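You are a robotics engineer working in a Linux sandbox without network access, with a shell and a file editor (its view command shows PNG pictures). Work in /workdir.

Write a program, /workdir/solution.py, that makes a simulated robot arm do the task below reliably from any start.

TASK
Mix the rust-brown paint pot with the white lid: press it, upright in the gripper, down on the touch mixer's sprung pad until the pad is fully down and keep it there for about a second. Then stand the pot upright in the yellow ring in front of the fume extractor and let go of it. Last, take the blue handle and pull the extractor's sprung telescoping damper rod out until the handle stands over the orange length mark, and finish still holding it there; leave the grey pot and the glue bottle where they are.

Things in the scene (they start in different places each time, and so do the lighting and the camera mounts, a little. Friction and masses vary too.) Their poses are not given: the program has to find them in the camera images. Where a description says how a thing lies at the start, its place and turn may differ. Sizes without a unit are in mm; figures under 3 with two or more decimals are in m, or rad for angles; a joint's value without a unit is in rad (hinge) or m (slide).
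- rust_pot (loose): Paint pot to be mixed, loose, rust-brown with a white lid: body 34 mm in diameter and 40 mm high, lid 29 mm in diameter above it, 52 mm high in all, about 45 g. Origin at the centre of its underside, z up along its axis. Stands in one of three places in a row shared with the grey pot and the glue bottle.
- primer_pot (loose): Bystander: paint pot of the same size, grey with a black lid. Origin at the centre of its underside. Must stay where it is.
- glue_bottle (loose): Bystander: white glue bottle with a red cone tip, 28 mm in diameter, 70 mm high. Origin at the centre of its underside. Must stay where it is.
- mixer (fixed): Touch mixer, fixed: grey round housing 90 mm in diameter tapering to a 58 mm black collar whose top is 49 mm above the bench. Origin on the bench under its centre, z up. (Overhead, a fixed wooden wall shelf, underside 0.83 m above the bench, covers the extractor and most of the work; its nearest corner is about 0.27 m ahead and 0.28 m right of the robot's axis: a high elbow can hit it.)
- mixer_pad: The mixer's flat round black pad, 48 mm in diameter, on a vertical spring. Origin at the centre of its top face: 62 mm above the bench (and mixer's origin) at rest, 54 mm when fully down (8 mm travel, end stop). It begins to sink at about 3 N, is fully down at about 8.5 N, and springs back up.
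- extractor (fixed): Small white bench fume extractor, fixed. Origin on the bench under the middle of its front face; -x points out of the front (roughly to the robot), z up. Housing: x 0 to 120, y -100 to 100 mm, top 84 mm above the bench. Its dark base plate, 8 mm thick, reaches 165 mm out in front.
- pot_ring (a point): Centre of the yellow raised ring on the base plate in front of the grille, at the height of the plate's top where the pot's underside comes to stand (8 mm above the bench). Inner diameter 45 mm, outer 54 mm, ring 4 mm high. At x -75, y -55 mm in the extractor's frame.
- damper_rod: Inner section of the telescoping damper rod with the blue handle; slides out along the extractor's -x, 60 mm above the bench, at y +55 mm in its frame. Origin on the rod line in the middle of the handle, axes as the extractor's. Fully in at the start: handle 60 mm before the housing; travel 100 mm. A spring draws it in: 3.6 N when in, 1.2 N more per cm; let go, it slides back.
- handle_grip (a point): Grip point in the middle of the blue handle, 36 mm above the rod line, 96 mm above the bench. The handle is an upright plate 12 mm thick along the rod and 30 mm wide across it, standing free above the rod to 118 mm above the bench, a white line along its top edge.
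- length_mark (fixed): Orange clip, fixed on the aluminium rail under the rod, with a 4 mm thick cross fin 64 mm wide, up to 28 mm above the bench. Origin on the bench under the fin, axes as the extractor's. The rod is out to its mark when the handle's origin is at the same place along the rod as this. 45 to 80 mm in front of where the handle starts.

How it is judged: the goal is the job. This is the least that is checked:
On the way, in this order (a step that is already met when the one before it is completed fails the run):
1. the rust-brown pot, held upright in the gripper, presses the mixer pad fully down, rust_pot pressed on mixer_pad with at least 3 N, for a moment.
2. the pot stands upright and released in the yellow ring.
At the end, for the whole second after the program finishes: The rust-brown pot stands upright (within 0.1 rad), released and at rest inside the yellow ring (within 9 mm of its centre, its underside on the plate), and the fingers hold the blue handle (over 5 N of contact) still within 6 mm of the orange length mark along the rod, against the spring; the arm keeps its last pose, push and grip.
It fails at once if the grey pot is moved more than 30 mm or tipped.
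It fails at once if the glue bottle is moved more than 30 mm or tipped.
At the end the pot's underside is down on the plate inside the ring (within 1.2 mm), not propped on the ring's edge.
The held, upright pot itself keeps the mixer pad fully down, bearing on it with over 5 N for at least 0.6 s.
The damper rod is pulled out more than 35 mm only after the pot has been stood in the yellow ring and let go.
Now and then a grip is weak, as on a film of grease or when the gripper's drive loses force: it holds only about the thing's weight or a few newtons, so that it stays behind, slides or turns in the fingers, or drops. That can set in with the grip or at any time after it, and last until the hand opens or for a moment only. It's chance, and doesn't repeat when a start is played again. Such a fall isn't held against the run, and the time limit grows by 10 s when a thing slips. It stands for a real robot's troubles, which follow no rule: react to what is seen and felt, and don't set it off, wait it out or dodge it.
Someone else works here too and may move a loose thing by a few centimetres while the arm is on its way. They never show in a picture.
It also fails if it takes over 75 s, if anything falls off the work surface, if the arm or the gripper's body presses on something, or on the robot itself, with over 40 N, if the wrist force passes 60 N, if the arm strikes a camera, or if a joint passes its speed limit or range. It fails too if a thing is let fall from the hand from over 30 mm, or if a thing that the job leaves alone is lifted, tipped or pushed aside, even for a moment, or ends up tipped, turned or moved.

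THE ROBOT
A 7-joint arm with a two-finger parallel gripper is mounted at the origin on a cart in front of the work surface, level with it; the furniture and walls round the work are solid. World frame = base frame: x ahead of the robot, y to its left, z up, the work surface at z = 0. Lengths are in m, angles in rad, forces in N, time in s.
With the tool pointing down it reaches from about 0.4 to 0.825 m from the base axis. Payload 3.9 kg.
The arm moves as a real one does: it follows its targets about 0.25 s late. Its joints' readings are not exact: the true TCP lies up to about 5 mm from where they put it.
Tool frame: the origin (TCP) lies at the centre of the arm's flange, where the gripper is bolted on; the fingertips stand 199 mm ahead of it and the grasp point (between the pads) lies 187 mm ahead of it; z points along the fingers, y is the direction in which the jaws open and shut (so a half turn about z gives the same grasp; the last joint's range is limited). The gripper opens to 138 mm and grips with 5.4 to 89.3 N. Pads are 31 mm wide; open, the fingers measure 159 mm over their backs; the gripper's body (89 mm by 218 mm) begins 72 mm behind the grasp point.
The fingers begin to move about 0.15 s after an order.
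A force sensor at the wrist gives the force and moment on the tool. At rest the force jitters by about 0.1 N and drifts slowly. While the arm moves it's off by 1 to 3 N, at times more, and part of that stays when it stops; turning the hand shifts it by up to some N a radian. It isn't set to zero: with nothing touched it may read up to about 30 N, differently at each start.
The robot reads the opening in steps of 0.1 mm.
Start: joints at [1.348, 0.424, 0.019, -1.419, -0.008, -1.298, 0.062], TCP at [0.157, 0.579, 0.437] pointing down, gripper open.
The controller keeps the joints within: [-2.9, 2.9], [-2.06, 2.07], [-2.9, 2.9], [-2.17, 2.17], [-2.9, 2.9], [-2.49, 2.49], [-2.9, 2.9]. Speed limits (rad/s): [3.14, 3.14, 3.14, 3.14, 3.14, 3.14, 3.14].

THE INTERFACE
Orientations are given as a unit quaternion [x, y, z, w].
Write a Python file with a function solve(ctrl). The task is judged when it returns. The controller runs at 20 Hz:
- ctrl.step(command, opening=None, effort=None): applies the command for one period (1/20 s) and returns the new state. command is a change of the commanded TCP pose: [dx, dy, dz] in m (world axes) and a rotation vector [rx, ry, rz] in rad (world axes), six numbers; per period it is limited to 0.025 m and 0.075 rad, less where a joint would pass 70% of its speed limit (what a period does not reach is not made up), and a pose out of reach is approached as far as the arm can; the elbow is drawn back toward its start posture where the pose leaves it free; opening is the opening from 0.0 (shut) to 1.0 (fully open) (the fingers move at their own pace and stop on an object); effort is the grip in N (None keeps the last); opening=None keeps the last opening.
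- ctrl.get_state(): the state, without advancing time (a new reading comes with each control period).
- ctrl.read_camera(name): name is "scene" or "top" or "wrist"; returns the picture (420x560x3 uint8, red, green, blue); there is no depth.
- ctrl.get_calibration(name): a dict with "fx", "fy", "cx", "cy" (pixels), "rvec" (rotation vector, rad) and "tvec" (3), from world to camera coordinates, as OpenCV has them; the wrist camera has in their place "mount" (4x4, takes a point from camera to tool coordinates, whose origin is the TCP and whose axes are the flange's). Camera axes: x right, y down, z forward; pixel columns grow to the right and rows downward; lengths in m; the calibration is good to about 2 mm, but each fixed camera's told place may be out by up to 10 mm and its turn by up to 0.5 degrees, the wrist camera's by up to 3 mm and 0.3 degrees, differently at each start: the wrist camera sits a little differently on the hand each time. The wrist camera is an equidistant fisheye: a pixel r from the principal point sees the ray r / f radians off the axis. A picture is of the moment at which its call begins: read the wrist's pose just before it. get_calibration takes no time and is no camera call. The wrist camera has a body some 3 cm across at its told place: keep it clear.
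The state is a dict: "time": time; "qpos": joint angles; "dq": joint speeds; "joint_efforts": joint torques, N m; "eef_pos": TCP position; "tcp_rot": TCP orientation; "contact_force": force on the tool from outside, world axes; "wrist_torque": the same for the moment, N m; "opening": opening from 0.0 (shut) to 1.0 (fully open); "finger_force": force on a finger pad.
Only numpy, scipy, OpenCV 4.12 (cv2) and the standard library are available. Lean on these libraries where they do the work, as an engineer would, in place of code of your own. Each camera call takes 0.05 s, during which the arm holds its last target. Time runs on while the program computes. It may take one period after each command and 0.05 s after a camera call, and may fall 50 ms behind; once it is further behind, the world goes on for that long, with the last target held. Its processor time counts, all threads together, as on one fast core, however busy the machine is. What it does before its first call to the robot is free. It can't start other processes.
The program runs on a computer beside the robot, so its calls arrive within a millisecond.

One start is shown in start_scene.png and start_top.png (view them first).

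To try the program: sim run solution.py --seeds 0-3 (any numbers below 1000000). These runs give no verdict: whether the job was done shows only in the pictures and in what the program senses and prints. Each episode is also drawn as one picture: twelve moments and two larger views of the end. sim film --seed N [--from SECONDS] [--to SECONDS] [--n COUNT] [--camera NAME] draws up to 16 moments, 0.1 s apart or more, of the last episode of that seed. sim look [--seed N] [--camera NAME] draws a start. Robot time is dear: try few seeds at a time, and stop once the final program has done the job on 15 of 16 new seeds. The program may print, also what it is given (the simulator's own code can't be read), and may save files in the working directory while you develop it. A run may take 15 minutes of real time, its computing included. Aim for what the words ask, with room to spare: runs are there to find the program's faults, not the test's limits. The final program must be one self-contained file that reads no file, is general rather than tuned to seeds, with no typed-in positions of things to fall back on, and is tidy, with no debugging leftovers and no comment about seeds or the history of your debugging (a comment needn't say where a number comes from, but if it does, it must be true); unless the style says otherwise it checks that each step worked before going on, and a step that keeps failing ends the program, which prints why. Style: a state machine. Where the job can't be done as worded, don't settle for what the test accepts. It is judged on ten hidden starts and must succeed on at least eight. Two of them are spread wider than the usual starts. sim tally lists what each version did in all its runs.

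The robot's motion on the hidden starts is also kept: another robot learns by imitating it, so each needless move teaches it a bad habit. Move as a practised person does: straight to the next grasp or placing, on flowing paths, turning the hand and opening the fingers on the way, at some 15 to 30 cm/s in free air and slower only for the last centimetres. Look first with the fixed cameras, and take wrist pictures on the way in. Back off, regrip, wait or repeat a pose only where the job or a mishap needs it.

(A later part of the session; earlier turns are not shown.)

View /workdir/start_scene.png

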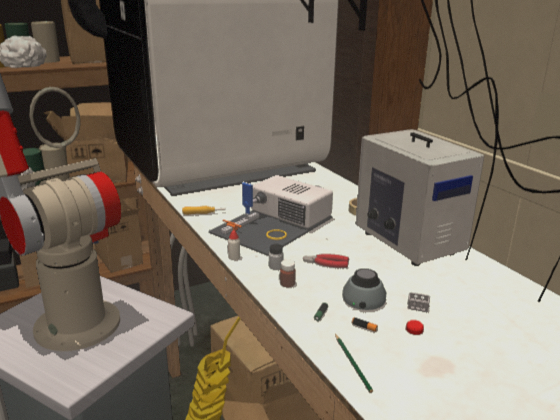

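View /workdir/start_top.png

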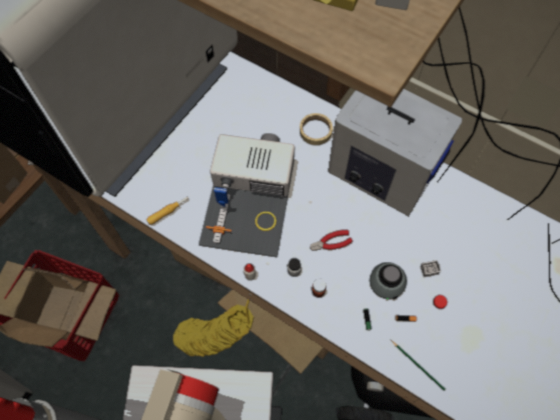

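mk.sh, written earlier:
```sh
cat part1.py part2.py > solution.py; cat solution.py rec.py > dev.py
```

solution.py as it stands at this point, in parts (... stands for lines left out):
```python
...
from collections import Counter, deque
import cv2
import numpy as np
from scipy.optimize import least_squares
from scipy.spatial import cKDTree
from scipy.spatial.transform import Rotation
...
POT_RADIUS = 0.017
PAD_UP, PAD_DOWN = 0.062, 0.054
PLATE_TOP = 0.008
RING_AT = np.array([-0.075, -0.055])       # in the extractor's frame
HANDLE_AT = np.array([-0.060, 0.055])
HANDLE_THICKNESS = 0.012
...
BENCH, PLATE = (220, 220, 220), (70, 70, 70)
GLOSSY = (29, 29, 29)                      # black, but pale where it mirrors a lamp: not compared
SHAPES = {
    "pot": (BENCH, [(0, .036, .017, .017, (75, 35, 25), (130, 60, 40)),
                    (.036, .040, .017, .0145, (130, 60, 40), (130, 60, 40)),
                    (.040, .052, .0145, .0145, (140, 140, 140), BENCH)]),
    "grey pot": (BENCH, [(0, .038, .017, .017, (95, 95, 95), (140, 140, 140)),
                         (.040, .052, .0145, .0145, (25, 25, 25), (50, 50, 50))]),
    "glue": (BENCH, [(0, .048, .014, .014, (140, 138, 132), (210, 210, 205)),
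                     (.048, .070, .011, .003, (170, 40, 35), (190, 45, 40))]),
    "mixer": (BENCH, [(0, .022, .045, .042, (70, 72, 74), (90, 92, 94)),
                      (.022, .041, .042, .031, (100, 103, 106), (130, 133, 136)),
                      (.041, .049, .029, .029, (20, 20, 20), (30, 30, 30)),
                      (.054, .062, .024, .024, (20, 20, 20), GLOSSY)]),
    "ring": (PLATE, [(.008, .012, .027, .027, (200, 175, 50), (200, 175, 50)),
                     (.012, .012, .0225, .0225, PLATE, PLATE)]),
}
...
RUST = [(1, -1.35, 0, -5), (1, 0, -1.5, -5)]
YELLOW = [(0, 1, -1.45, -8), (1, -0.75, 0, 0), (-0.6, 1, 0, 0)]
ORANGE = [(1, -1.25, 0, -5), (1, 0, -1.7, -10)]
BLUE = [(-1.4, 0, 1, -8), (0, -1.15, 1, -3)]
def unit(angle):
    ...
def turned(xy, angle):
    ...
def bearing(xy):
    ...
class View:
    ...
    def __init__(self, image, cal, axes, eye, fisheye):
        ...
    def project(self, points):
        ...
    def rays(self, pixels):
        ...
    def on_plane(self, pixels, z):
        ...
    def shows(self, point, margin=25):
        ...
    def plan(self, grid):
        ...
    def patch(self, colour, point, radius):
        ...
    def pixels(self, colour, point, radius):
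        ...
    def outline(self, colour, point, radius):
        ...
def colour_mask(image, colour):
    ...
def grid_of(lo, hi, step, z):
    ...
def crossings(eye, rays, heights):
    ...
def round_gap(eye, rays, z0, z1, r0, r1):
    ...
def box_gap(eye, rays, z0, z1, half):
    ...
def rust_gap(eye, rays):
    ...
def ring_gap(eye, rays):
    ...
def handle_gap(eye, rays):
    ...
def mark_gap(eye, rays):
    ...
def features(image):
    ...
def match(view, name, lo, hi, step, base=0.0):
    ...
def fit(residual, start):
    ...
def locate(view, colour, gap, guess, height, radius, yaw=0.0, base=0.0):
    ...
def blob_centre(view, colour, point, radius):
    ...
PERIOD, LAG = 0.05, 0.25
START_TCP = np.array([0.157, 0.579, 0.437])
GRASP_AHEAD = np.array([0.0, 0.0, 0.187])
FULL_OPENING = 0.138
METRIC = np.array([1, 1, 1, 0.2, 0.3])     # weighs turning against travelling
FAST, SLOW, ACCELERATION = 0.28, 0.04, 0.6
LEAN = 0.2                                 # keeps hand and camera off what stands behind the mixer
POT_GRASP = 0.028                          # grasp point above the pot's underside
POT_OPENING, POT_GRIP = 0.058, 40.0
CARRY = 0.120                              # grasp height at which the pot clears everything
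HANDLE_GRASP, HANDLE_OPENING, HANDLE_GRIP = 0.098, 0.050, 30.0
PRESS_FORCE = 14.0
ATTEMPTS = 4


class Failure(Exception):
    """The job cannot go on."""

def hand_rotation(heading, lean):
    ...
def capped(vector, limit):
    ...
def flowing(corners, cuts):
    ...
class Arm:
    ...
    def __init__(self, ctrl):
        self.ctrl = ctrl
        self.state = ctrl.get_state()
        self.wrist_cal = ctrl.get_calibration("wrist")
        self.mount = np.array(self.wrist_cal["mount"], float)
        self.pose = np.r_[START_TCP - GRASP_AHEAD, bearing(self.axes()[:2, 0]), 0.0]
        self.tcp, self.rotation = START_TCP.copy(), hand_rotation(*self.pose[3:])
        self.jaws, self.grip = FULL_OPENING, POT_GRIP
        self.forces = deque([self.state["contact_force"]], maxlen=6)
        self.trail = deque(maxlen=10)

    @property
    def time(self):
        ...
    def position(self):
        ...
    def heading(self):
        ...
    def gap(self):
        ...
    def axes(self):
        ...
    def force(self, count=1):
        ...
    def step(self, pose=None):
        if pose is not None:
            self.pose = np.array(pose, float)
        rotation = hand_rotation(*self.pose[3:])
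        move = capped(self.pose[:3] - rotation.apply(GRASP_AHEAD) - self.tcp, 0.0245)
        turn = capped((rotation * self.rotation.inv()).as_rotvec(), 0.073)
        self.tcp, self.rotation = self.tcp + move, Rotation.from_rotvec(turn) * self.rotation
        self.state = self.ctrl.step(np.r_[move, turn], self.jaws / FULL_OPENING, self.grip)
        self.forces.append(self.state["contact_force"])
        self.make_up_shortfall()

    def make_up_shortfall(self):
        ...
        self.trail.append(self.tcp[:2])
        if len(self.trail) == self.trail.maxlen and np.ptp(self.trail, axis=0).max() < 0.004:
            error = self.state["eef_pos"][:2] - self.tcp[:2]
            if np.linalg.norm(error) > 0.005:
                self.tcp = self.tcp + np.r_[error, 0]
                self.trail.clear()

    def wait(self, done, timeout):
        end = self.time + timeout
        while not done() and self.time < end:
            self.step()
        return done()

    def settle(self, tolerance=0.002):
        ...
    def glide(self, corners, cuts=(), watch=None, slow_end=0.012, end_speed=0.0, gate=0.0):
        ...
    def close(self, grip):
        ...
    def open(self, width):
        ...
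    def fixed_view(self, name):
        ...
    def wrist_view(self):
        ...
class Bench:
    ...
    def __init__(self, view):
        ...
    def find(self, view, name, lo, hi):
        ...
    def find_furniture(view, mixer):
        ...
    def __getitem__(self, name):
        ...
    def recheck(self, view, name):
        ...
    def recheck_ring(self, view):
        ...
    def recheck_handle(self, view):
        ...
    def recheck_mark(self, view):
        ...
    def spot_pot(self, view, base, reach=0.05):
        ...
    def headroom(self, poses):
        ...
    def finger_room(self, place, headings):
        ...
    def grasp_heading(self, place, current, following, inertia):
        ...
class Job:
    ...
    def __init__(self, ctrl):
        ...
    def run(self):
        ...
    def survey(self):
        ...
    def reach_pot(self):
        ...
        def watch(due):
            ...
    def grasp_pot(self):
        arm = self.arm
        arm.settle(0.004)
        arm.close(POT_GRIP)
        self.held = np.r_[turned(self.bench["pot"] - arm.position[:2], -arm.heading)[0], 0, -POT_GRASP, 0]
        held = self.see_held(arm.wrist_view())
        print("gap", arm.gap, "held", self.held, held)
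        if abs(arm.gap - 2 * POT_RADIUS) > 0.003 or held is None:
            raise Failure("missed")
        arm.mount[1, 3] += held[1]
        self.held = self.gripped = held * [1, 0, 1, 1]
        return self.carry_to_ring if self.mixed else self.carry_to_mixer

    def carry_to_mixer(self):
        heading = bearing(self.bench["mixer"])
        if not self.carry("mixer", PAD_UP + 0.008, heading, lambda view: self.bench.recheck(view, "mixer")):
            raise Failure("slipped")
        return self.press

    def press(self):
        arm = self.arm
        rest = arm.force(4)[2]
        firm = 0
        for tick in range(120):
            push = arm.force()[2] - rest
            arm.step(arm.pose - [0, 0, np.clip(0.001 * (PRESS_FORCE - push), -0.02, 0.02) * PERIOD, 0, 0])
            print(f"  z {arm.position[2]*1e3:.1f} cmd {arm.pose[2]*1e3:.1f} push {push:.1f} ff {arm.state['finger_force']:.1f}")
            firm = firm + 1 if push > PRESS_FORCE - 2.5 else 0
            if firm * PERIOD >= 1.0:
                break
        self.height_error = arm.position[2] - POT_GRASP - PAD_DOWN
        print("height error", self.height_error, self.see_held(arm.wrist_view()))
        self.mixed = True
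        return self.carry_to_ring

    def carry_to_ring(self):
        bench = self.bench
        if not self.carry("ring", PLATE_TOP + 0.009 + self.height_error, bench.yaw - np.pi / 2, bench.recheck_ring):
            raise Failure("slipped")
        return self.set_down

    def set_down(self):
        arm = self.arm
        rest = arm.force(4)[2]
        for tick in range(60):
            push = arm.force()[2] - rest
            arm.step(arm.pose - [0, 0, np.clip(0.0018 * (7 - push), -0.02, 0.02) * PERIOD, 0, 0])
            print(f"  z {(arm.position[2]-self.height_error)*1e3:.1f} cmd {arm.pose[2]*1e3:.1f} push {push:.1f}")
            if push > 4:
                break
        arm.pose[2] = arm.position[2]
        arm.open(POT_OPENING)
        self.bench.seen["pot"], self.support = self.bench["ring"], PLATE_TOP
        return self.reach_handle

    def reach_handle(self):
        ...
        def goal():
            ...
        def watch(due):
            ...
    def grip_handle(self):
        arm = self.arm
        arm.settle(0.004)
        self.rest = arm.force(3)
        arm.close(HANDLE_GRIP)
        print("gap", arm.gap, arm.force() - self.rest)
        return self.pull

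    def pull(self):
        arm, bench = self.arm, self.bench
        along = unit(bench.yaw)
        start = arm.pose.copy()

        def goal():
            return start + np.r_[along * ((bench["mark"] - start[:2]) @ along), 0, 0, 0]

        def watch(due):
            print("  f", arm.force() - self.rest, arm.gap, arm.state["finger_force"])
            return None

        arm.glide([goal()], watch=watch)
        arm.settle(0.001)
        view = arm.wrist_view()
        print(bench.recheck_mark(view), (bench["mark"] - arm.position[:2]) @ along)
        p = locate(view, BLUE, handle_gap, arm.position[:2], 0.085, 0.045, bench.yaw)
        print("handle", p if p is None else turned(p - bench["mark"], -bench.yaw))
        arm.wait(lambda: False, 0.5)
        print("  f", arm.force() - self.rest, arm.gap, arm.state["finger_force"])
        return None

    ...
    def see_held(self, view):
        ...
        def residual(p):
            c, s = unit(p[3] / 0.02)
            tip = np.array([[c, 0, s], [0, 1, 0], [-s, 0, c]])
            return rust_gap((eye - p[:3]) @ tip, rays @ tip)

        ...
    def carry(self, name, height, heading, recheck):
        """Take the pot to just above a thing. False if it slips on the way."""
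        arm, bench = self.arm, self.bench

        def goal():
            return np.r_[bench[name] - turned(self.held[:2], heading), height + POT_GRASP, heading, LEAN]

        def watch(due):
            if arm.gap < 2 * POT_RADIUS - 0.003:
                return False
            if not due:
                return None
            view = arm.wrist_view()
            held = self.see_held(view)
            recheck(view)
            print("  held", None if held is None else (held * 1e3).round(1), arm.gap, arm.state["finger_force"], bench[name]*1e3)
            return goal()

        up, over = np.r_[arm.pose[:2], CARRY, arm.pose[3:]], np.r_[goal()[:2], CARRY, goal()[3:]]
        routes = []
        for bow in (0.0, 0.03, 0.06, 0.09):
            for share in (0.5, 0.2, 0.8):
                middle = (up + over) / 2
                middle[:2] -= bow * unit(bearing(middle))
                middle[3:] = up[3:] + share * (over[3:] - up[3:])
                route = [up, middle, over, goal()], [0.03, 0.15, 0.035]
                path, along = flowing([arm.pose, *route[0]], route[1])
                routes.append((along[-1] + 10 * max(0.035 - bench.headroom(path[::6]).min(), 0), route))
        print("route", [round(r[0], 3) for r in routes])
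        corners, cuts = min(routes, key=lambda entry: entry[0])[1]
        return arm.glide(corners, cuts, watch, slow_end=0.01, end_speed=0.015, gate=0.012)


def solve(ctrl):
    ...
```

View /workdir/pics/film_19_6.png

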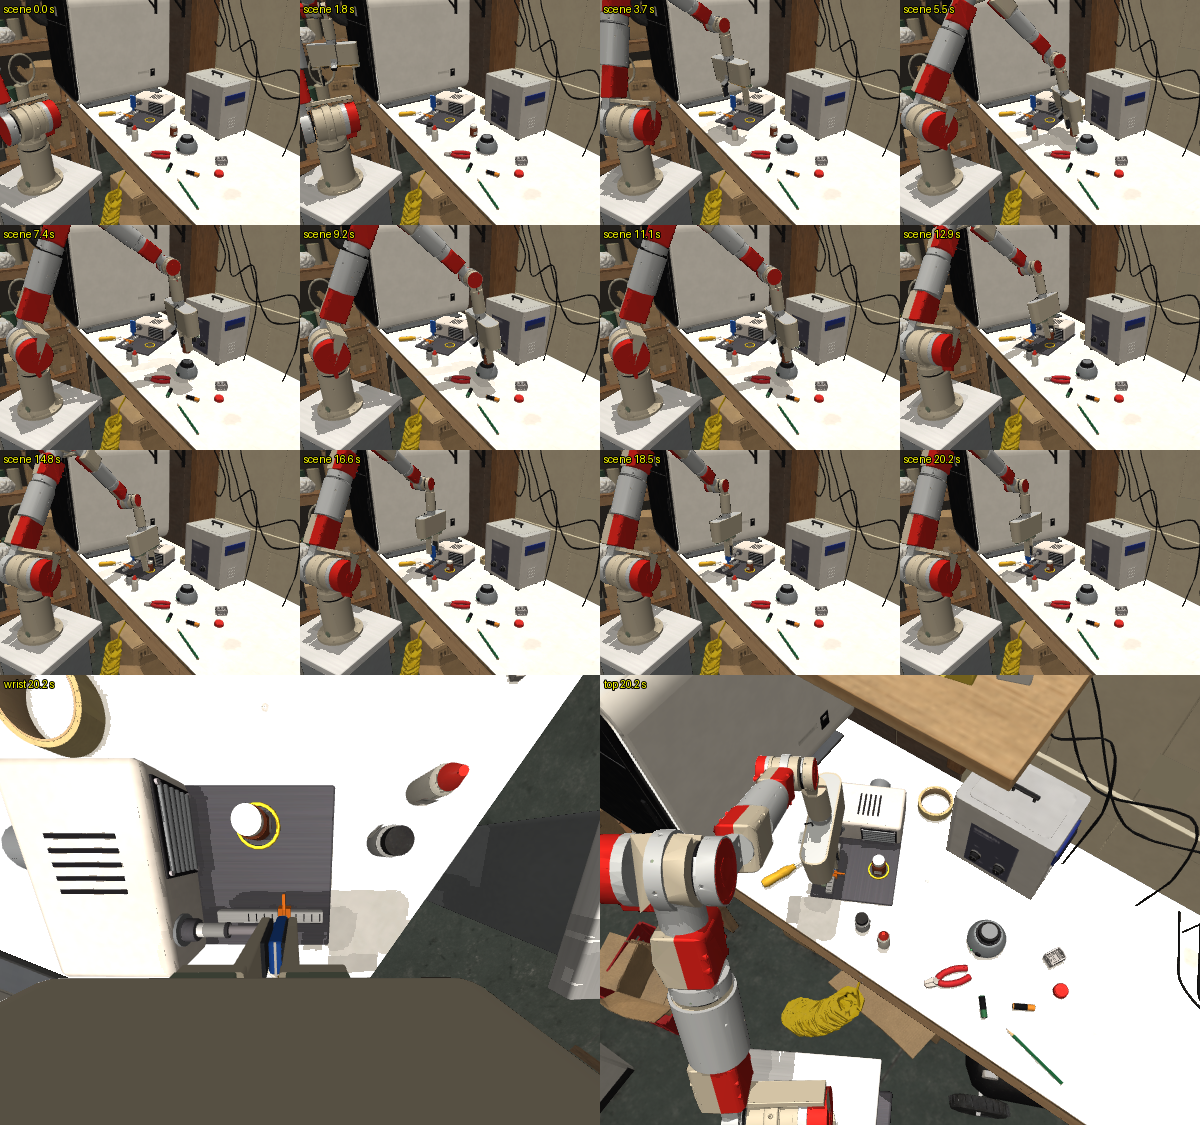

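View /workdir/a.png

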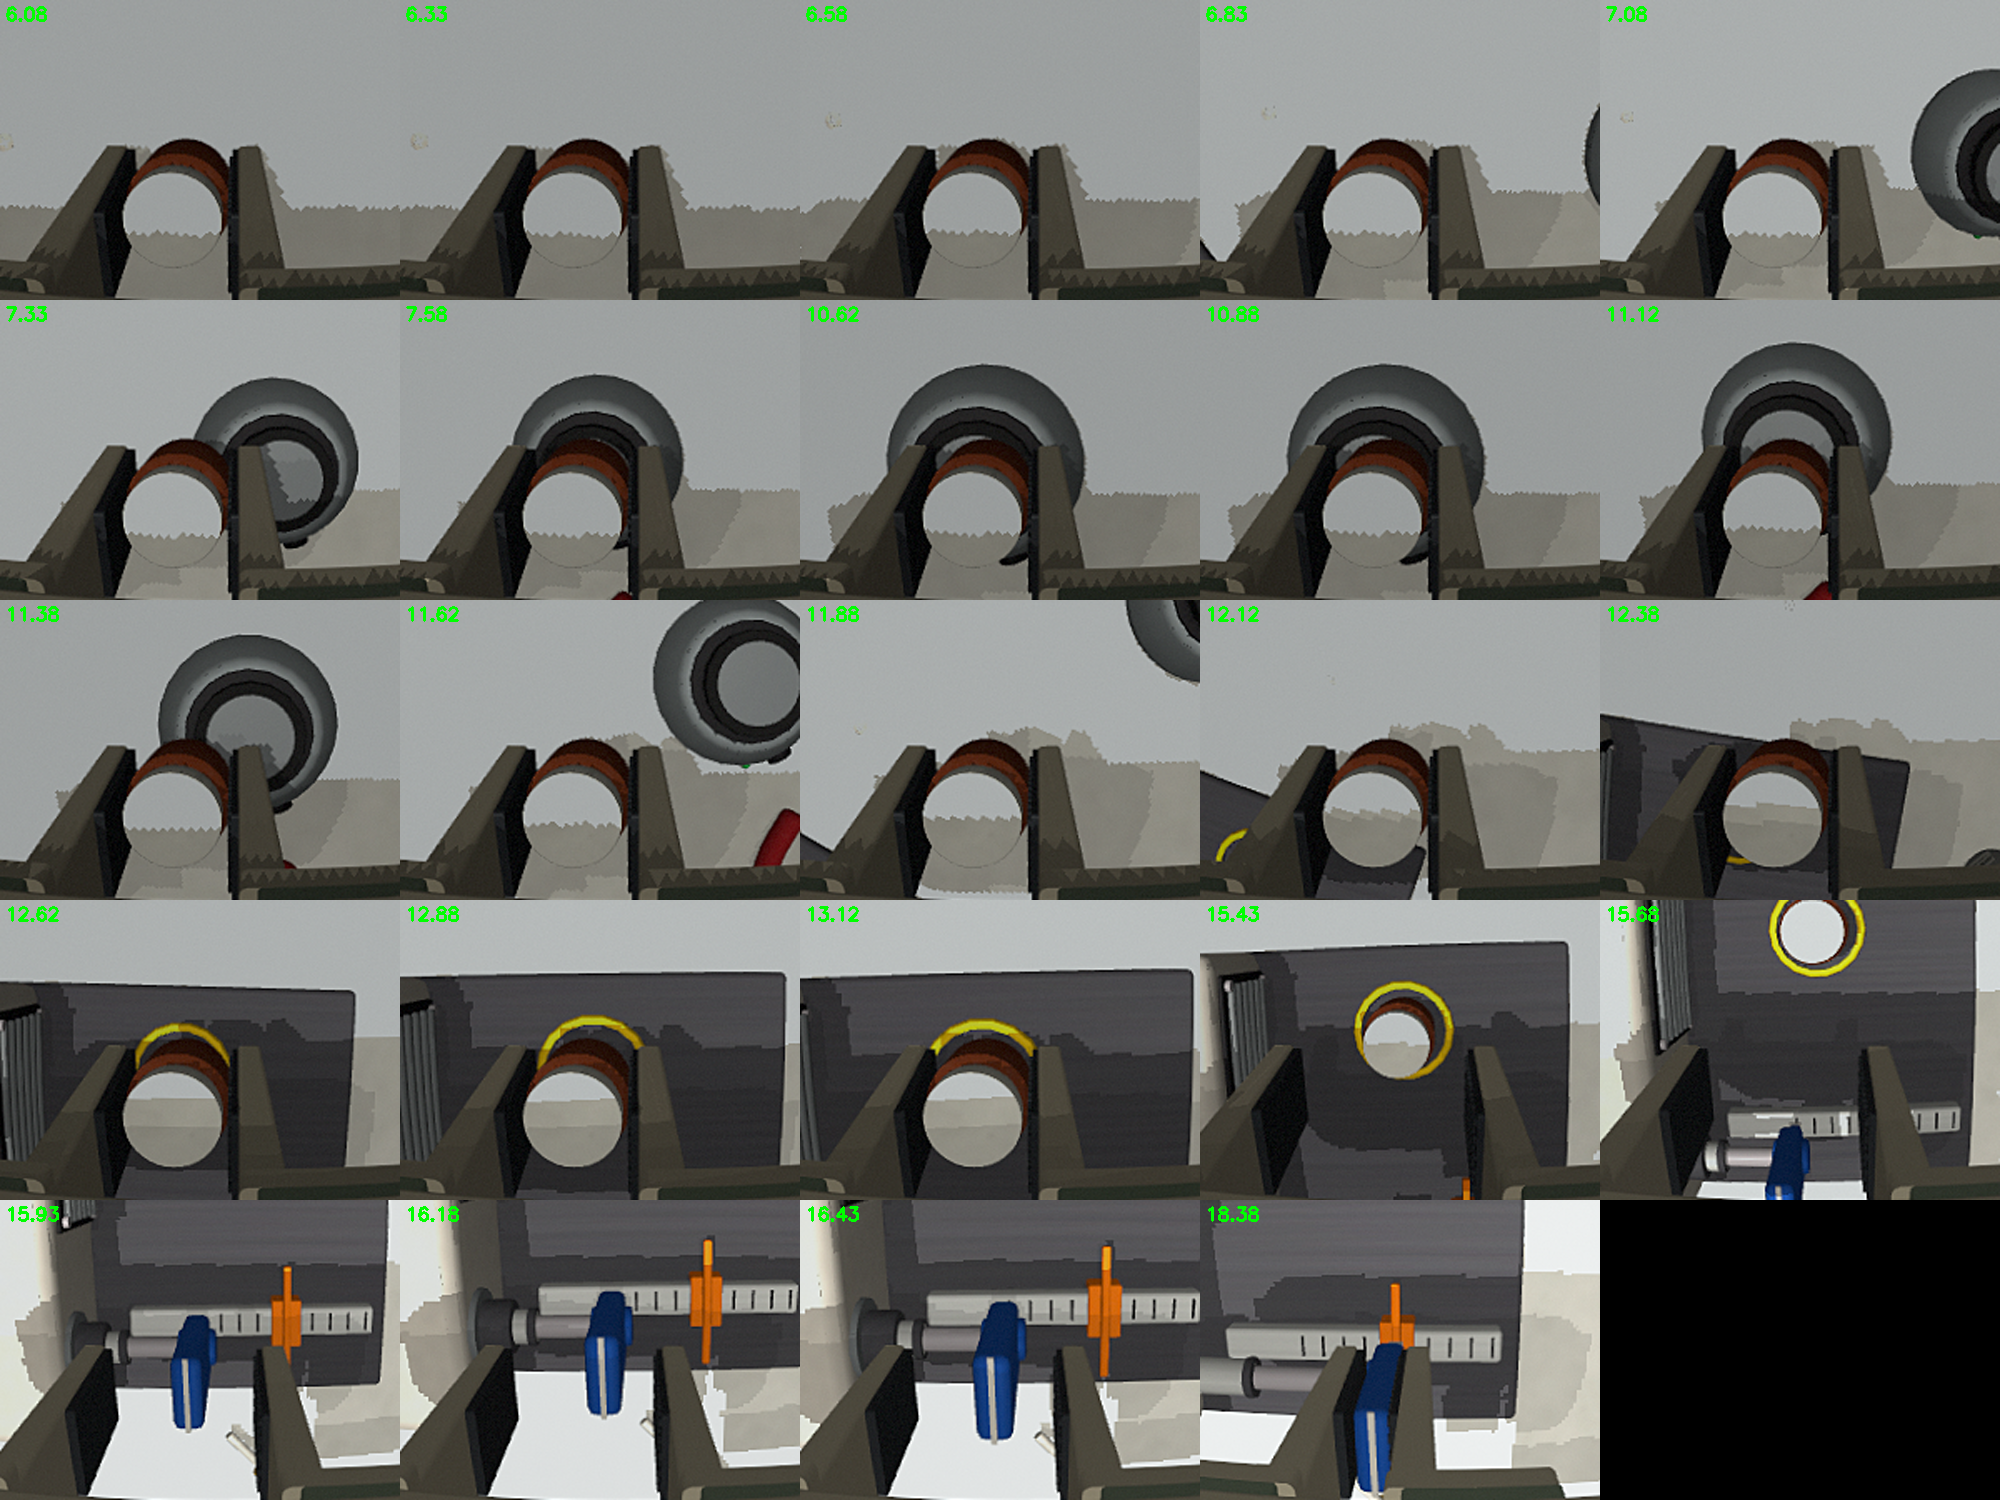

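```bash
cd /workdir; python3 - <<'E'
s=open('part2.py').read()
a=s.index("        rest = arm.force(4)[2]\n        firm = 0");b=s.index("        self.height_error = arm.position")
s=s[:a]+'''        rest = arm.force(4)[2]
        firm, touched = 0, None
        for tick in range(120):
            push, z = arm.force()[2] - rest, arm.position[2]
            if touched is None and push > 2.5:
                touched = z
            lead = 0.006 if touched is None else GIVE * (PRESS_FORCE - push) + 0.4 * max(z - touched + 0.0065, 0)
            arm.lower(lead)
            print(f"  {z*1e3:.1f}/{push:.1f}", end="")
            firm = firm + 1 if push > PRESS_FORCE - 3 else 0
            if firm * PERIOD >= 1.0 or z < PAD_DOWN + POT_GRASP - 0.012:
                break
'''+s[b:]
a=s.index("            arm.step(arm.pose - [0, 0, np.clip(0.0018");b=s.index("            if push > 4:")
s=s[:a]+'''            arm.lower(0.004)
            print(f"  {(arm.position[2]-self.height_error)*1e3:.1f}/{push:.1f}", end="")
'''+s[b:]
s=s.replace("if push > 4:","if push > 3:")
s=s.replace("PRESS_FORCE = 14.0","PRESS_FORCE = 15.0\nGIVE = 0.00022                             # m of lead per N of missing force")
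s=s.replace('''    def wait(self, done''','''    def lower(self, lead):
        """Aim a little below where the hand is. In contact the force grows as long as it is aimed so."""
        self.step(np.r_[self.pose[:2], self.position[2] - lead, self.pose[3:]])

    def wait(self, done''')
s=s.replace('''        if pose is not None:
            self.pose = np.array(pose, float)
''','''        if pose is not None:
            self.pose = np.array(pose, float)
        if self.guide is not None:
            along, rest = self.guide
            slack = self.position + GIVE * (self.force() - rest) - self.pose[:3]
            self.pose[:3] += slack - along * (slack @ along)
''')
s=s.replace('''        self.trail = deque(maxlen=10)
''','''        self.trail = deque(maxlen=10)
        self.guide = None                  # a direction to keep to, yielding across it, and the idle force
''')
s=s.replace('''        self.rest = arm.force(3)
        arm.close(HANDLE_GRIP)
''','''        self.rest = arm.force(3)
        arm.close(HANDLE_GRIP)
        arm.guide = np.r_[unit(self.bench.yaw), 0], self.rest
''')
s=s.replace('''            print("  f", arm.force() - self.rest, arm.gap, arm.state["finger_force"])
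            return None''','''            if due: print("  f", arm.force() - self.rest, arm.gap, arm.state["finger_force"])
            return None''')
s=s.replace('''            return rust_gap((eye - p[:3]) @ tip, rays @ tip)
''','''            nearness = np.linalg.norm(eye - start[:3]) / np.linalg.norm(eye - p[:3])
            return rust_gap((eye - p[:3]) @ tip, rays @ tip) * nearness
''')
s=s.replace('''        print("route", [round(r[0], 3) for r in routes])
''','''        print("route", np.array([r[0] for r in routes]).argmin())
''')
s=s.replace('arm.gap, arm.state["finger_force"], bench[name]*1e3)','round(arm.gap,4), round(arm.state["finger_force"]), bench[name]*1e3)')
s=s.replace('''        arm.settle(0.004)
        arm.close(POT_GRIP)''','''        print("heading", arm.pose[3], self.bench.finger_room(arm.pose[:2], arm.pose[3:4]), self.bench.headroom(arm.pose[None]), list(self.bench.seen))
        arm.settle(0.004)
        arm.close(POT_GRIP)''')
s=s.replace('''            raise Failure("slipped")''','''            for _ in range(10): self.arm.step(); self.arm.wrist_view()
            raise Failure("slipped")''')
open('part2.py','w').write(s)
E
sh mk.sh; sim run dev.py --seeds 0-5 | grep -v "  held\|  pot \|  f "
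```

```text
seed 0: ran (23.69 s, 0.24 s of it while the program computed)
  peaks (forces smoothed over 0.04 s; joint_speed as a share of its limit): {'wrist_N': 12.81, 'joint_speed': 0.41}
  printed:
      0.0 s  survey
      0.2 s  reach_pot
      4.2 s  grasp_pot
    heading 1.0754615469703566 [0.0167] [0.06] ['pot', 'ring']
    gap 0.03349795028347143 held [ 0.0033  0.     -0.028   0.    ] [ 0.004  -0.001  -0.0299  0.0196]
      5.1 s  carry_to_mixer
    route 0
      7.9 s  press
      107.1/-0.1  105.1/-0.2  103.6/-0.7  102.8/0.1  102.0/0.3  100.8/-0.3  99.9/1.0  98.4/0.6  95.9/0.3  94.1/-0.3  93.1/0.0  92.3/0.5  91.1/-0.3  89.9/1.3  89.3/2.3  88.6/3.1  87.6/4.1  86.8/4.3  86.1/4.6  85.5/5.1  85.0/5.8  84.5/6.4  84.0/6.7  83.7/6.7  83.4/6.9  83.2/7.0  83.0/7.1  82.8/7.5  82.7/7.4  82.5/7.5  82.4/7.6  82.3/7.6  82.2/7.5  82.2/7.7  82.1/7.7  82.1/7.8  82.0/7.7  82.0/7.8  81.9/7.9  81.9/7.8  81.9/7.9  81.9/8.0  81.8/7.9  81.8/8.0  81.8/8.0  81.8/8.2  81.8/8.2  81.8/8.3  81.8/8.2  81.8/8.3  81.8/8.2  81.8/8.3  81.8/8.2  81.8/8.2  81.8/8.3  81.8/8.2  81.8/8.1  81.8/8.2  81.8/8.2  81.8/8.3  81.8/8.2  81.8/8.2  81.8/8.2  81.8/8.1  81.8/8.1  81.8/8.1  81.8/8.2  81.8/8.1  81.8/8.2  81.8/8.2  81.8/8.2  81.8/8.1  81.8/8.3  81.8/8.1  81.8/8.2  81.8/8.2  81.8/8.1  81.8/8.1  81.8/8.1  81.8/8.1  81.8/8.1  81.8/8.2  81.8/8.1  81.8/8.2  81.8/8.0  81.8/8.1  81.8/8.1  81.8/8.1  81.8/8.2  81.8/8.2  81.8/8.1  81.8/8.1  81.8/8.1  81.8/8.1  81.8/8.2  81.8/8.1  81.8/8.1  81.8/8.1  81.8/8.2  81.8/8.2  81.8/8.1  81.8/8.2  81.8/8.1  81.8/8.2  81.8/8.2  81.8/8.1  81.8/8.1  81.8/8.1  81.8/8.0  81.8/8.0  81.8/8.2  81.8/8.1  81.8/8.1  81.8/8.1  81.8/8.1  81.8/8.1  81.8/8.2  81.8/8.1  81.8/8.1  81.8/8.0height error -0.00022449287687268532 [ 0.0047 -0.0005 -0.0276  0.0143]
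     14.0 s  carry_to_ring
    route 3
     16.5 s  set_down
      51.7/0.2  49.8/-0.4  49.1/-0.9  48.6/0.0  47.6/1.0  46.9/-0.3  46.3/0.1  45.5/0.6  44.8/0.2  44.2/0.2  43.3/1.4  42.5/1.3  41.8/1.1  41.0/0.2  40.3/0.2  39.6/0.2  38.9/-0.1  38.1/-0.1  37.4/-0.3  36.9/-0.6  36.3/-0.8  35.9/-0.5  35.9/1.2  35.8/5.3 18.0 s  reach_handle
     19.9 s  grip_handle
    gap 0.012181072830353249 [1.2852 0.8816 2.0408]
     20.4 s  pull
    True -0.00330141230354777
    handle [ 0.0024 -0.0013]
    LOG d/r71551.pkl
seed 1: ran (24.57 s, 0.17 s of it while the program computed)
  peaks (forces smoothed over 0.04 s; joint_speed as a share of its limit): {'wrist_N': 13.28, 'joint_speed': 0.39}
  printed:
      0.0 s  survey
      0.2 s  reach_pot
      4.7 s  grasp_pot
    heading 2.1531234202933502 [0.0094] [0.06] ['pot']
    gap 0.03349795028347143 held [-0.0003  0.     -0.028   0.    ] [-0.0021  0.002  -0.0334  0.0324]
      5.3 s  carry_to_mixer
    route 0
      8.6 s  press
      105.9/-0.7  104.6/-0.5  104.0/-0.7  104.1/0.3  104.0/0.7  103.1/0.3  102.1/0.6  100.4/-0.0  98.5/-0.5  96.8/0.2  95.0/0.3  93.4/0.1  92.3/0.8  91.2/0.1  90.3/3.0  89.5/3.9  88.4/3.9  87.6/4.6  87.0/5.5  86.4/6.0  85.8/6.5  85.3/6.6  84.9/7.0  84.6/7.5  84.4/7.6  84.1/7.5  83.9/7.5  83.8/7.4  83.6/7.6  83.5/7.8  83.3/7.9  83.2/8.3  83.1/8.1  83.0/8.2  82.9/8.8  82.9/9.1  82.9/9.5  82.9/9.7  82.9/9.8  82.9/9.6  82.9/9.6  82.9/9.5  82.9/9.4  82.9/9.4  82.9/9.4  82.9/9.4  82.9/9.4  82.9/9.5  82.9/9.5  82.9/9.5  82.9/9.5  82.9/9.4  82.9/9.5  82.9/9.3  82.9/9.4  82.9/9.4  82.9/9.4  82.9/9.4  82.9/9.4  82.9/9.3  82.9/9.3  82.9/9.3  82.9/9.4  82.9/9.4  82.9/9.4  82.9/9.3  82.9/9.3  82.9/9.3  82.9/9.4  82.9/9.4  82.9/9.4  82.9/9.3  82.9/9.3  82.9/9.2  82.9/9.3  82.9/9.3  82.9/9.4  82.9/9.4  82.9/9.4  82.9/9.4  82.9/9.4  82.9/9.3  82.9/9.4  82.9/9.4  82.9/9.4  82.9/9.3  82.9/9.4  82.9/9.3  82.9/9.3  82.9/9.3  82.9/9.3  82.9/9.4  82.9/9.4  82.9/9.3  82.9/9.4  82.9/9.4  82.9/9.3  82.9/9.4  82.9/9.4  82.9/9.3  82.9/9.2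  82.9/9.3  82.9/9.3  82.9/9.3  82.9/9.3  82.9/9.3  82.9/9.3  82.9/9.2  82.9/9.2  82.9/9.3  82.9/9.3  82.9/9.3  82.9/9.2  82.9/9.3  82.9/9.3  82.9/9.3  82.9/9.2  82.9/9.2  82.9/9.3  82.9/9.3height error 0.0008678207406236857 [-0.0021 -0.0001 -0.0312  0.0367]
     14.7 s  carry_to_ring
    route 0
     17.1 s  set_down
      55.4/-0.1  52.9/0.3  51.8/-0.3  51.7/-0.5  50.9/1.0  50.3/-0.5  49.5/0.2  48.8/-0.0  48.3/0.3  47.6/0.4  47.1/0.2  46.5/0.2  46.0/0.3  45.5/0.1  45.0/0.3  44.5/0.2  43.9/0.7  43.1/0.6  42.4/0.2  41.8/0.4  41.2/0.6  40.5/0.6  39.8/0.6  39.2/0.8  38.5/0.6  37.8/0.3  37.2/0.5  36.5/0.6  35.9/0.7  35.9/5.2 18.9 s  reach_handle
     20.8 s  grip_handle
    gap 0.011904230266027039 [ 3.7023  0.9788 -0.9243]
     21.2 s  pull
    True -0.0020369320796064755
    handle [ 0.0008 -0.0015]
    LOG d/r96713.pkl
seed 2: ran (20.47 s, 0.17 s of it while the program computed)
  peaks (forces smoothed over 0.04 s; joint_speed as a share of its limit): {'wrist_N': 21.9, 'joint_speed': 0.41}; upsets: ['rust_pot was moved 19 mm at 3.2 s']
  printed:
      0.0 s  survey
      0.2 s  reach_pot
      4.6 s  grasp_pot
    heading -1.1539949299637882 [0.0594] [0.06] ['pot', 'grey pot', 'glue']
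    gap 0.03349795028347143 held [ 0.0003  0.     -0.028   0.    ] [-0.0009 -0.0006 -0.0337  0.0249]
      5.2 s  carry_to_mixer
    route 0
      7.6 s  press
      108.1/0.1  105.6/-0.5  103.4/-1.9  102.2/-1.0  101.6/0.1  100.8/-0.3  99.9/-0.3  99.3/-0.0  98.7/0.0  98.1/0.3  97.7/0.4  97.3/-0.2  96.9/0.0  95.9/-0.1  94.6/-0.7  93.7/-0.6  92.8/-0.2  91.9/0.0  90.9/1.6  90.3/2.1  89.5/2.8  88.6/3.8  87.8/3.5  87.1/4.3  86.5/5.0  85.9/5.4  85.4/5.6  85.0/6.0  84.7/6.2  84.4/6.5  84.1/6.6  83.9/6.7  83.7/6.6  83.5/6.9  83.3/7.2  83.1/7.5  82.9/7.7  82.8/8.5  82.8/10.6  82.8/11.9  82.7/13.4  82.7/14.7  82.7/15.6  82.7/16.7  82.7/17.7  82.7/18.5  82.6/19.5  82.6/20.5  82.6/21.5  82.6/20.9  82.6/20.1  82.6/19.1  82.6/18.7  82.7/18.7  82.7/18.9  82.6/19.2  82.6/19.3  82.6/19.1  82.6/19.1  82.7/19.1height error 0.000641625090186497 [-0.0002 -0.0003 -0.0312  0.0179]
     10.7 s  carry_to_ring
    route 3
     13.2 s  set_down
      50.8/-0.6  49.2/-0.2  48.5/-0.7  48.1/-0.4  47.3/0.5  46.5/-0.1  46.0/0.1  45.5/-0.3  45.0/0.2  44.4/-0.1  43.8/-0.4  43.2/-0.1  42.6/-0.3  41.8/-0.2  41.0/0.1  40.4/-0.1  39.8/-0.3  39.1/0.0  38.4/-0.1  37.7/0.1  37.1/-0.1  36.4/-0.3  36.1/-0.2  36.1/3.1 14.7 s  reach_handle
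     16.4 s  grip_handle
    gap 0.011904230266027039 [2.3568 0.0389 0.6455]
     17.2 s  pull
    True -0.0037678193098264847
    handle [ 0.0026 -0.0018]
    LOG d/r98008.pkl
seed 3: ran (20.47 s, 0.22 s of it while the program computed)
  peaks (forces smoothed over 0.04 s; joint_speed as a share of its limit): {'wrist_N': 22.8, 'joint_speed': 0.41}; upsets: ['rust_pot was moved 25 mm at 3.2 s']
  printed:
      0.0 s  survey
      0.2 s  reach_pot
      4.9 s  grasp_pot
    heading -0.6171322295401701 [0.0187] [0.06] ['pot', 'glue', 'ring', 'mixer']
    gap 0.03349795028347143 held [-0.0004  0.     -0.028   0.    ] [-0.0015 -0.0002 -0.029   0.0225]
      5.9 s  carry_to_mixer
    route 0
      7.6 s  press
      108.1/0.0  105.5/-0.4  103.5/-0.1  102.5/0.0  101.9/0.2  101.2/0.3  100.6/0.3  100.0/0.3  99.6/0.2  99.2/0.4  98.8/0.6  97.8/0.8  96.5/-0.5  95.5/-0.4  94.7/0.4  93.8/0.4  92.7/0.4  91.7/-0.1  90.7/0.2  89.7/0.0  88.7/0.0  88.1/2.8  87.2/3.6  86.3/3.7  85.5/4.5  84.9/4.8  84.3/5.1  83.8/5.7  83.3/5.8  82.9/6.2  82.5/6.5  82.2/6.7  82.0/7.2  81.7/7.3  81.4/7.5  81.2/7.6  80.9/7.7  80.7/7.9  80.5/9.6  80.5/11.3  80.5/13.6  80.4/15.5  80.4/17.1  80.4/18.5  80.4/20.0  80.3/21.2  80.3/22.4  80.3/22.5  80.3/21.2  80.3/20.3  80.4/19.8  80.4/19.6  80.4/19.8  80.3/20.0  80.4/20.1  80.4/20.1  80.4/20.0  80.4/20.0  80.4/19.9  80.4/19.9height error -0.0016425116604685056 [-0.001  -0.0003 -0.0267  0.0203]
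     10.6 s  carry_to_ring
    route 3
     13.0 s  set_down
      53.2/0.9  50.9/-0.1  50.3/-0.8  50.3/-0.4  49.7/0.8  49.2/-0.4  48.8/0.4  47.9/0.8  47.2/0.4  46.6/0.2  45.9/-0.2  45.2/-0.7  44.6/-0.6  43.9/0.3  43.3/0.1  42.6/0.8  41.9/0.6  41.2/0.2  40.5/0.1  39.8/0.0  39.1/0.6  38.4/0.4  37.7/0.1  37.1/0.2  36.4/0.3  36.2/0.0  36.1/3.3 14.7 s  reach_handle
     16.4 s  grip_handle
    gap 0.012042651548190144 [ 5.5375  0.5686 -1.9237]
     17.1 s  pull
    True -0.0028794582130814723
    handle [ 0.0019 -0.0015]
    LOG d/r73488.pkl
seed 4: ran (24.53 s, 0.18 s of it while the program computed)
  peaks (forces smoothed over 0.04 s; joint_speed as a share of its limit): {'wrist_N': 15.78, 'joint_speed': 0.42}
  printed:
      0.0 s  survey
      0.2 s  reach_pot
      5.1 s  grasp_pot
    heading 1.7785914719972686 [0.02] [0.06] ['glue', 'pot', 'grey pot']
    gap 0.03349795028347143 held [-0.0005  0.     -0.028   0.    ] [-0.0101  0.0011 -0.0416  0.172 ]
      5.7 s  carry_to_mixer
    route 0
      8.6 s  press
      103.7/-0.1  102.3/-0.0  101.5/-0.1  101.3/1.2  101.2/0.4  100.8/1.5  99.6/1.0  98.2/0.1  96.9/0.7  95.5/1.4  94.0/1.7  92.3/1.5  90.4/2.9  89.5/3.6  88.7/5.0  87.8/5.2  87.2/5.5  86.8/6.4  86.3/6.7  85.8/7.0  85.5/7.0  85.1/7.2  84.9/7.1  84.7/7.3  84.5/7.3  84.3/7.7  84.1/7.7  84.0/7.8  83.9/7.7  83.8/7.8  83.7/7.9  83.6/8.0  83.5/8.0  83.5/8.1  83.4/8.2  83.4/8.2  83.3/8.3  83.3/8.4  83.2/8.4  83.2/8.3  83.1/8.4  83.1/8.5  83.1/8.5  83.0/8.4  83.0/8.5  83.0/8.6  82.9/8.5  82.9/8.5  82.9/8.7  82.9/8.7  82.9/8.7  82.8/8.7  82.8/8.7  82.8/8.7  82.8/8.7  82.8/8.8  82.8/8.7  82.8/8.7  82.8/8.7  82.8/8.8  82.8/8.8  82.8/8.9  82.8/8.8  82.8/8.7  82.8/8.7  82.8/8.8  82.8/8.8  82.8/8.8  82.8/8.7  82.8/8.7  82.8/8.8  82.8/8.8  82.8/8.7  82.8/8.7  82.8/8.7  82.8/8.8  82.8/8.8  82.8/8.7  82.8/8.8  82.8/8.7  82.8/8.8  82.8/8.7  82.8/8.7  82.8/8.8  82.8/8.7  82.9/8.7  82.9/8.8  82.9/8.8  82.9/8.7  82.9/8.7  82.9/8.7  82.9/8.7  82.9/8.8  82.9/8.9  82.9/8.7  82.9/8.8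  82.9/8.7  83.0/8.7  83.0/8.6  83.0/8.7  83.0/8.7  83.0/8.7  83.0/8.7  83.0/8.7  83.0/8.7  83.0/8.7  83.0/8.7  83.0/8.8  83.0/8.7  83.1/8.7  83.1/8.7  83.1/8.6  83.1/8.7  83.1/8.6  83.1/8.5  83.1/8.6  83.1/8.6  83.1/8.5  83.1/8.7  83.1/8.6height error 0.0011365209481184121 [-0.0083 -0.0004 -0.0384  0.1373]
     14.7 s  carry_to_ring
    route 4
     17.2 s  set_down
      51.9/-0.1  50.0/-0.1  49.2/-0.5  48.8/0.3  47.7/0.5  47.0/-0.5  46.5/0.1  45.8/0.1  45.1/0.1  44.4/-0.1  43.5/0.3  42.6/0.2  41.8/0.5  41.0/0.1  40.2/0.1  39.4/-0.1  38.6/0.4  37.7/0.2  36.9/0.5  36.2/0.0  35.5/0.1  35.5/7.4 18.6 s  reach_handle
     20.4 s  grip_handle
    gap 0.011904230266027039 [ 0.2891 -1.4381  2.4156]
     21.2 s  pull
    True -0.0033837561855750726
    handle None
    LOG d/r26752.pkl
seed 5: ran (24.18 s, 0.18 s of it while the program computed)
  peaks (forces smoothed over 0.04 s; joint_speed as a share of its limit): {'wrist_N': 15.84, 'joint_speed': 0.39}
  printed:
      0.0 s  survey
      0.2 s  reach_pot
      5.1 s  grasp_pot
    heading -0.07262360813013424 [0.0322] [0.06] ['grey pot', 'glue', 'pot', 'mixer']
    gap 0.03349795028347143 held [ 0.0026  0.     -0.028   0.    ] [ 0.0013 -0.0009 -0.0312  0.0278]
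      6.2 s  carry_to_mixer
    route 0
      7.9 s  press
      109.3/0.8  104.8/-0.4  103.0/-0.7  102.3/0.0  101.9/0.7  101.0/0.2  100.2/-0.4  99.7/0.0  99.0/0.4  98.2/-0.4  97.1/1.3  94.3/0.4  91.6/-1.0  90.5/-0.1  89.9/0.5  89.1/2.7  88.4/3.4  87.6/4.0  86.9/4.7  86.4/5.0  85.9/5.3  85.5/5.5  85.1/5.5  84.7/6.1  84.4/6.4  84.0/6.7  83.8/6.7  83.6/7.0  83.4/7.3  83.3/7.2  83.2/7.2  83.1/7.4  83.0/7.4  82.9/7.5  82.9/7.6  82.8/7.7  82.8/7.7  82.7/7.6  82.7/7.7  82.7/7.7  82.7/7.6  82.7/7.6  82.6/7.6  82.6/7.6  82.6/7.7  82.6/7.6  82.6/7.6  82.6/7.6  82.6/7.6  82.6/7.6  82.6/7.5  82.5/7.6  82.5/7.5  82.5/7.6  82.5/7.6  82.5/7.6  82.5/7.7  82.5/7.7  82.5/7.6  82.5/7.7  82.5/7.7  82.5/7.7  82.5/7.7  82.5/7.8  82.5/7.7  82.5/7.6  82.5/7.6  82.5/7.6  82.5/7.7  82.5/7.6  82.5/7.7  82.5/7.6  82.5/7.7  82.5/7.6  82.5/7.6  82.5/7.7  82.5/7.7  82.5/7.6  82.5/7.6  82.5/7.7  82.5/7.7  82.5/7.6  82.5/7.7  82.5/7.6  82.5/7.6  82.5/7.6  82.5/7.6  82.5/7.6  82.5/7.7  82.5/7.7  82.5/7.6  82.5/7.6  82.5/7.6  82.5/7.6  82.5/7.6  82.5/7.5  82.5/7.6  82.5/7.6  82.6/7.6  82.5/7.6  82.5/7.5  82.6/7.6  82.6/7.6  82.5/7.6  82.5/7.5  82.6/7.5  82.6/7.5  82.6/7.5  82.6/7.6  82.6/7.5  82.6/7.6  82.6/7.4  82.6/7.5  82.6/7.5  82.6/7.4  82.6/7.5  82.6/7.6  82.6/7.6  82.5/7.5  82.6/7.5height error 0.0005651606571969378 [ 0.0023 -0.0003 -0.0281  0.014 ]
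     14.0 s  carry_to_ring
    route 3
     16.7 s  set_down
      49.8/1.0  48.5/0.7  48.1/0.4  47.7/0.9  46.8/1.6  46.1/1.0  45.5/1.0  44.8/0.8  44.1/1.0  43.4/0.7  42.8/0.6  42.1/0.9  41.5/1.0  40.9/0.9  40.3/0.7  39.7/0.3  39.1/0.4  38.6/0.4  38.0/0.3  37.5/-0.1  37.0/0.2  36.2/0.1  35.4/-0.1  34.8/-0.1  34.8/3.3 18.3 s  reach_handle
     20.2 s  grip_handle
    gap 0.011904230266027039 [-0.1012 -0.0359 -3.5825]
     20.8 s  pull
    True -0.004950573874983449
    handle [ 0.0036 -0.0021]
    LOG d/r70402.pkl
seed 0 drawn, picture: /workdir/pics/film_25_0.png
seed 1 drawn, picture: /workdir/pics/film_25_1.png
seed 2 drawn, picture: /workdir/pics/film_25_2.png
seed 3 drawn, picture: /workdir/pics/film_25_3.png
seed 4 drawn, picture: /workdir/pics/film_25_4.png
seed 5 drawn, picture: /workdir/pics/film_25_5.png
6 run
```

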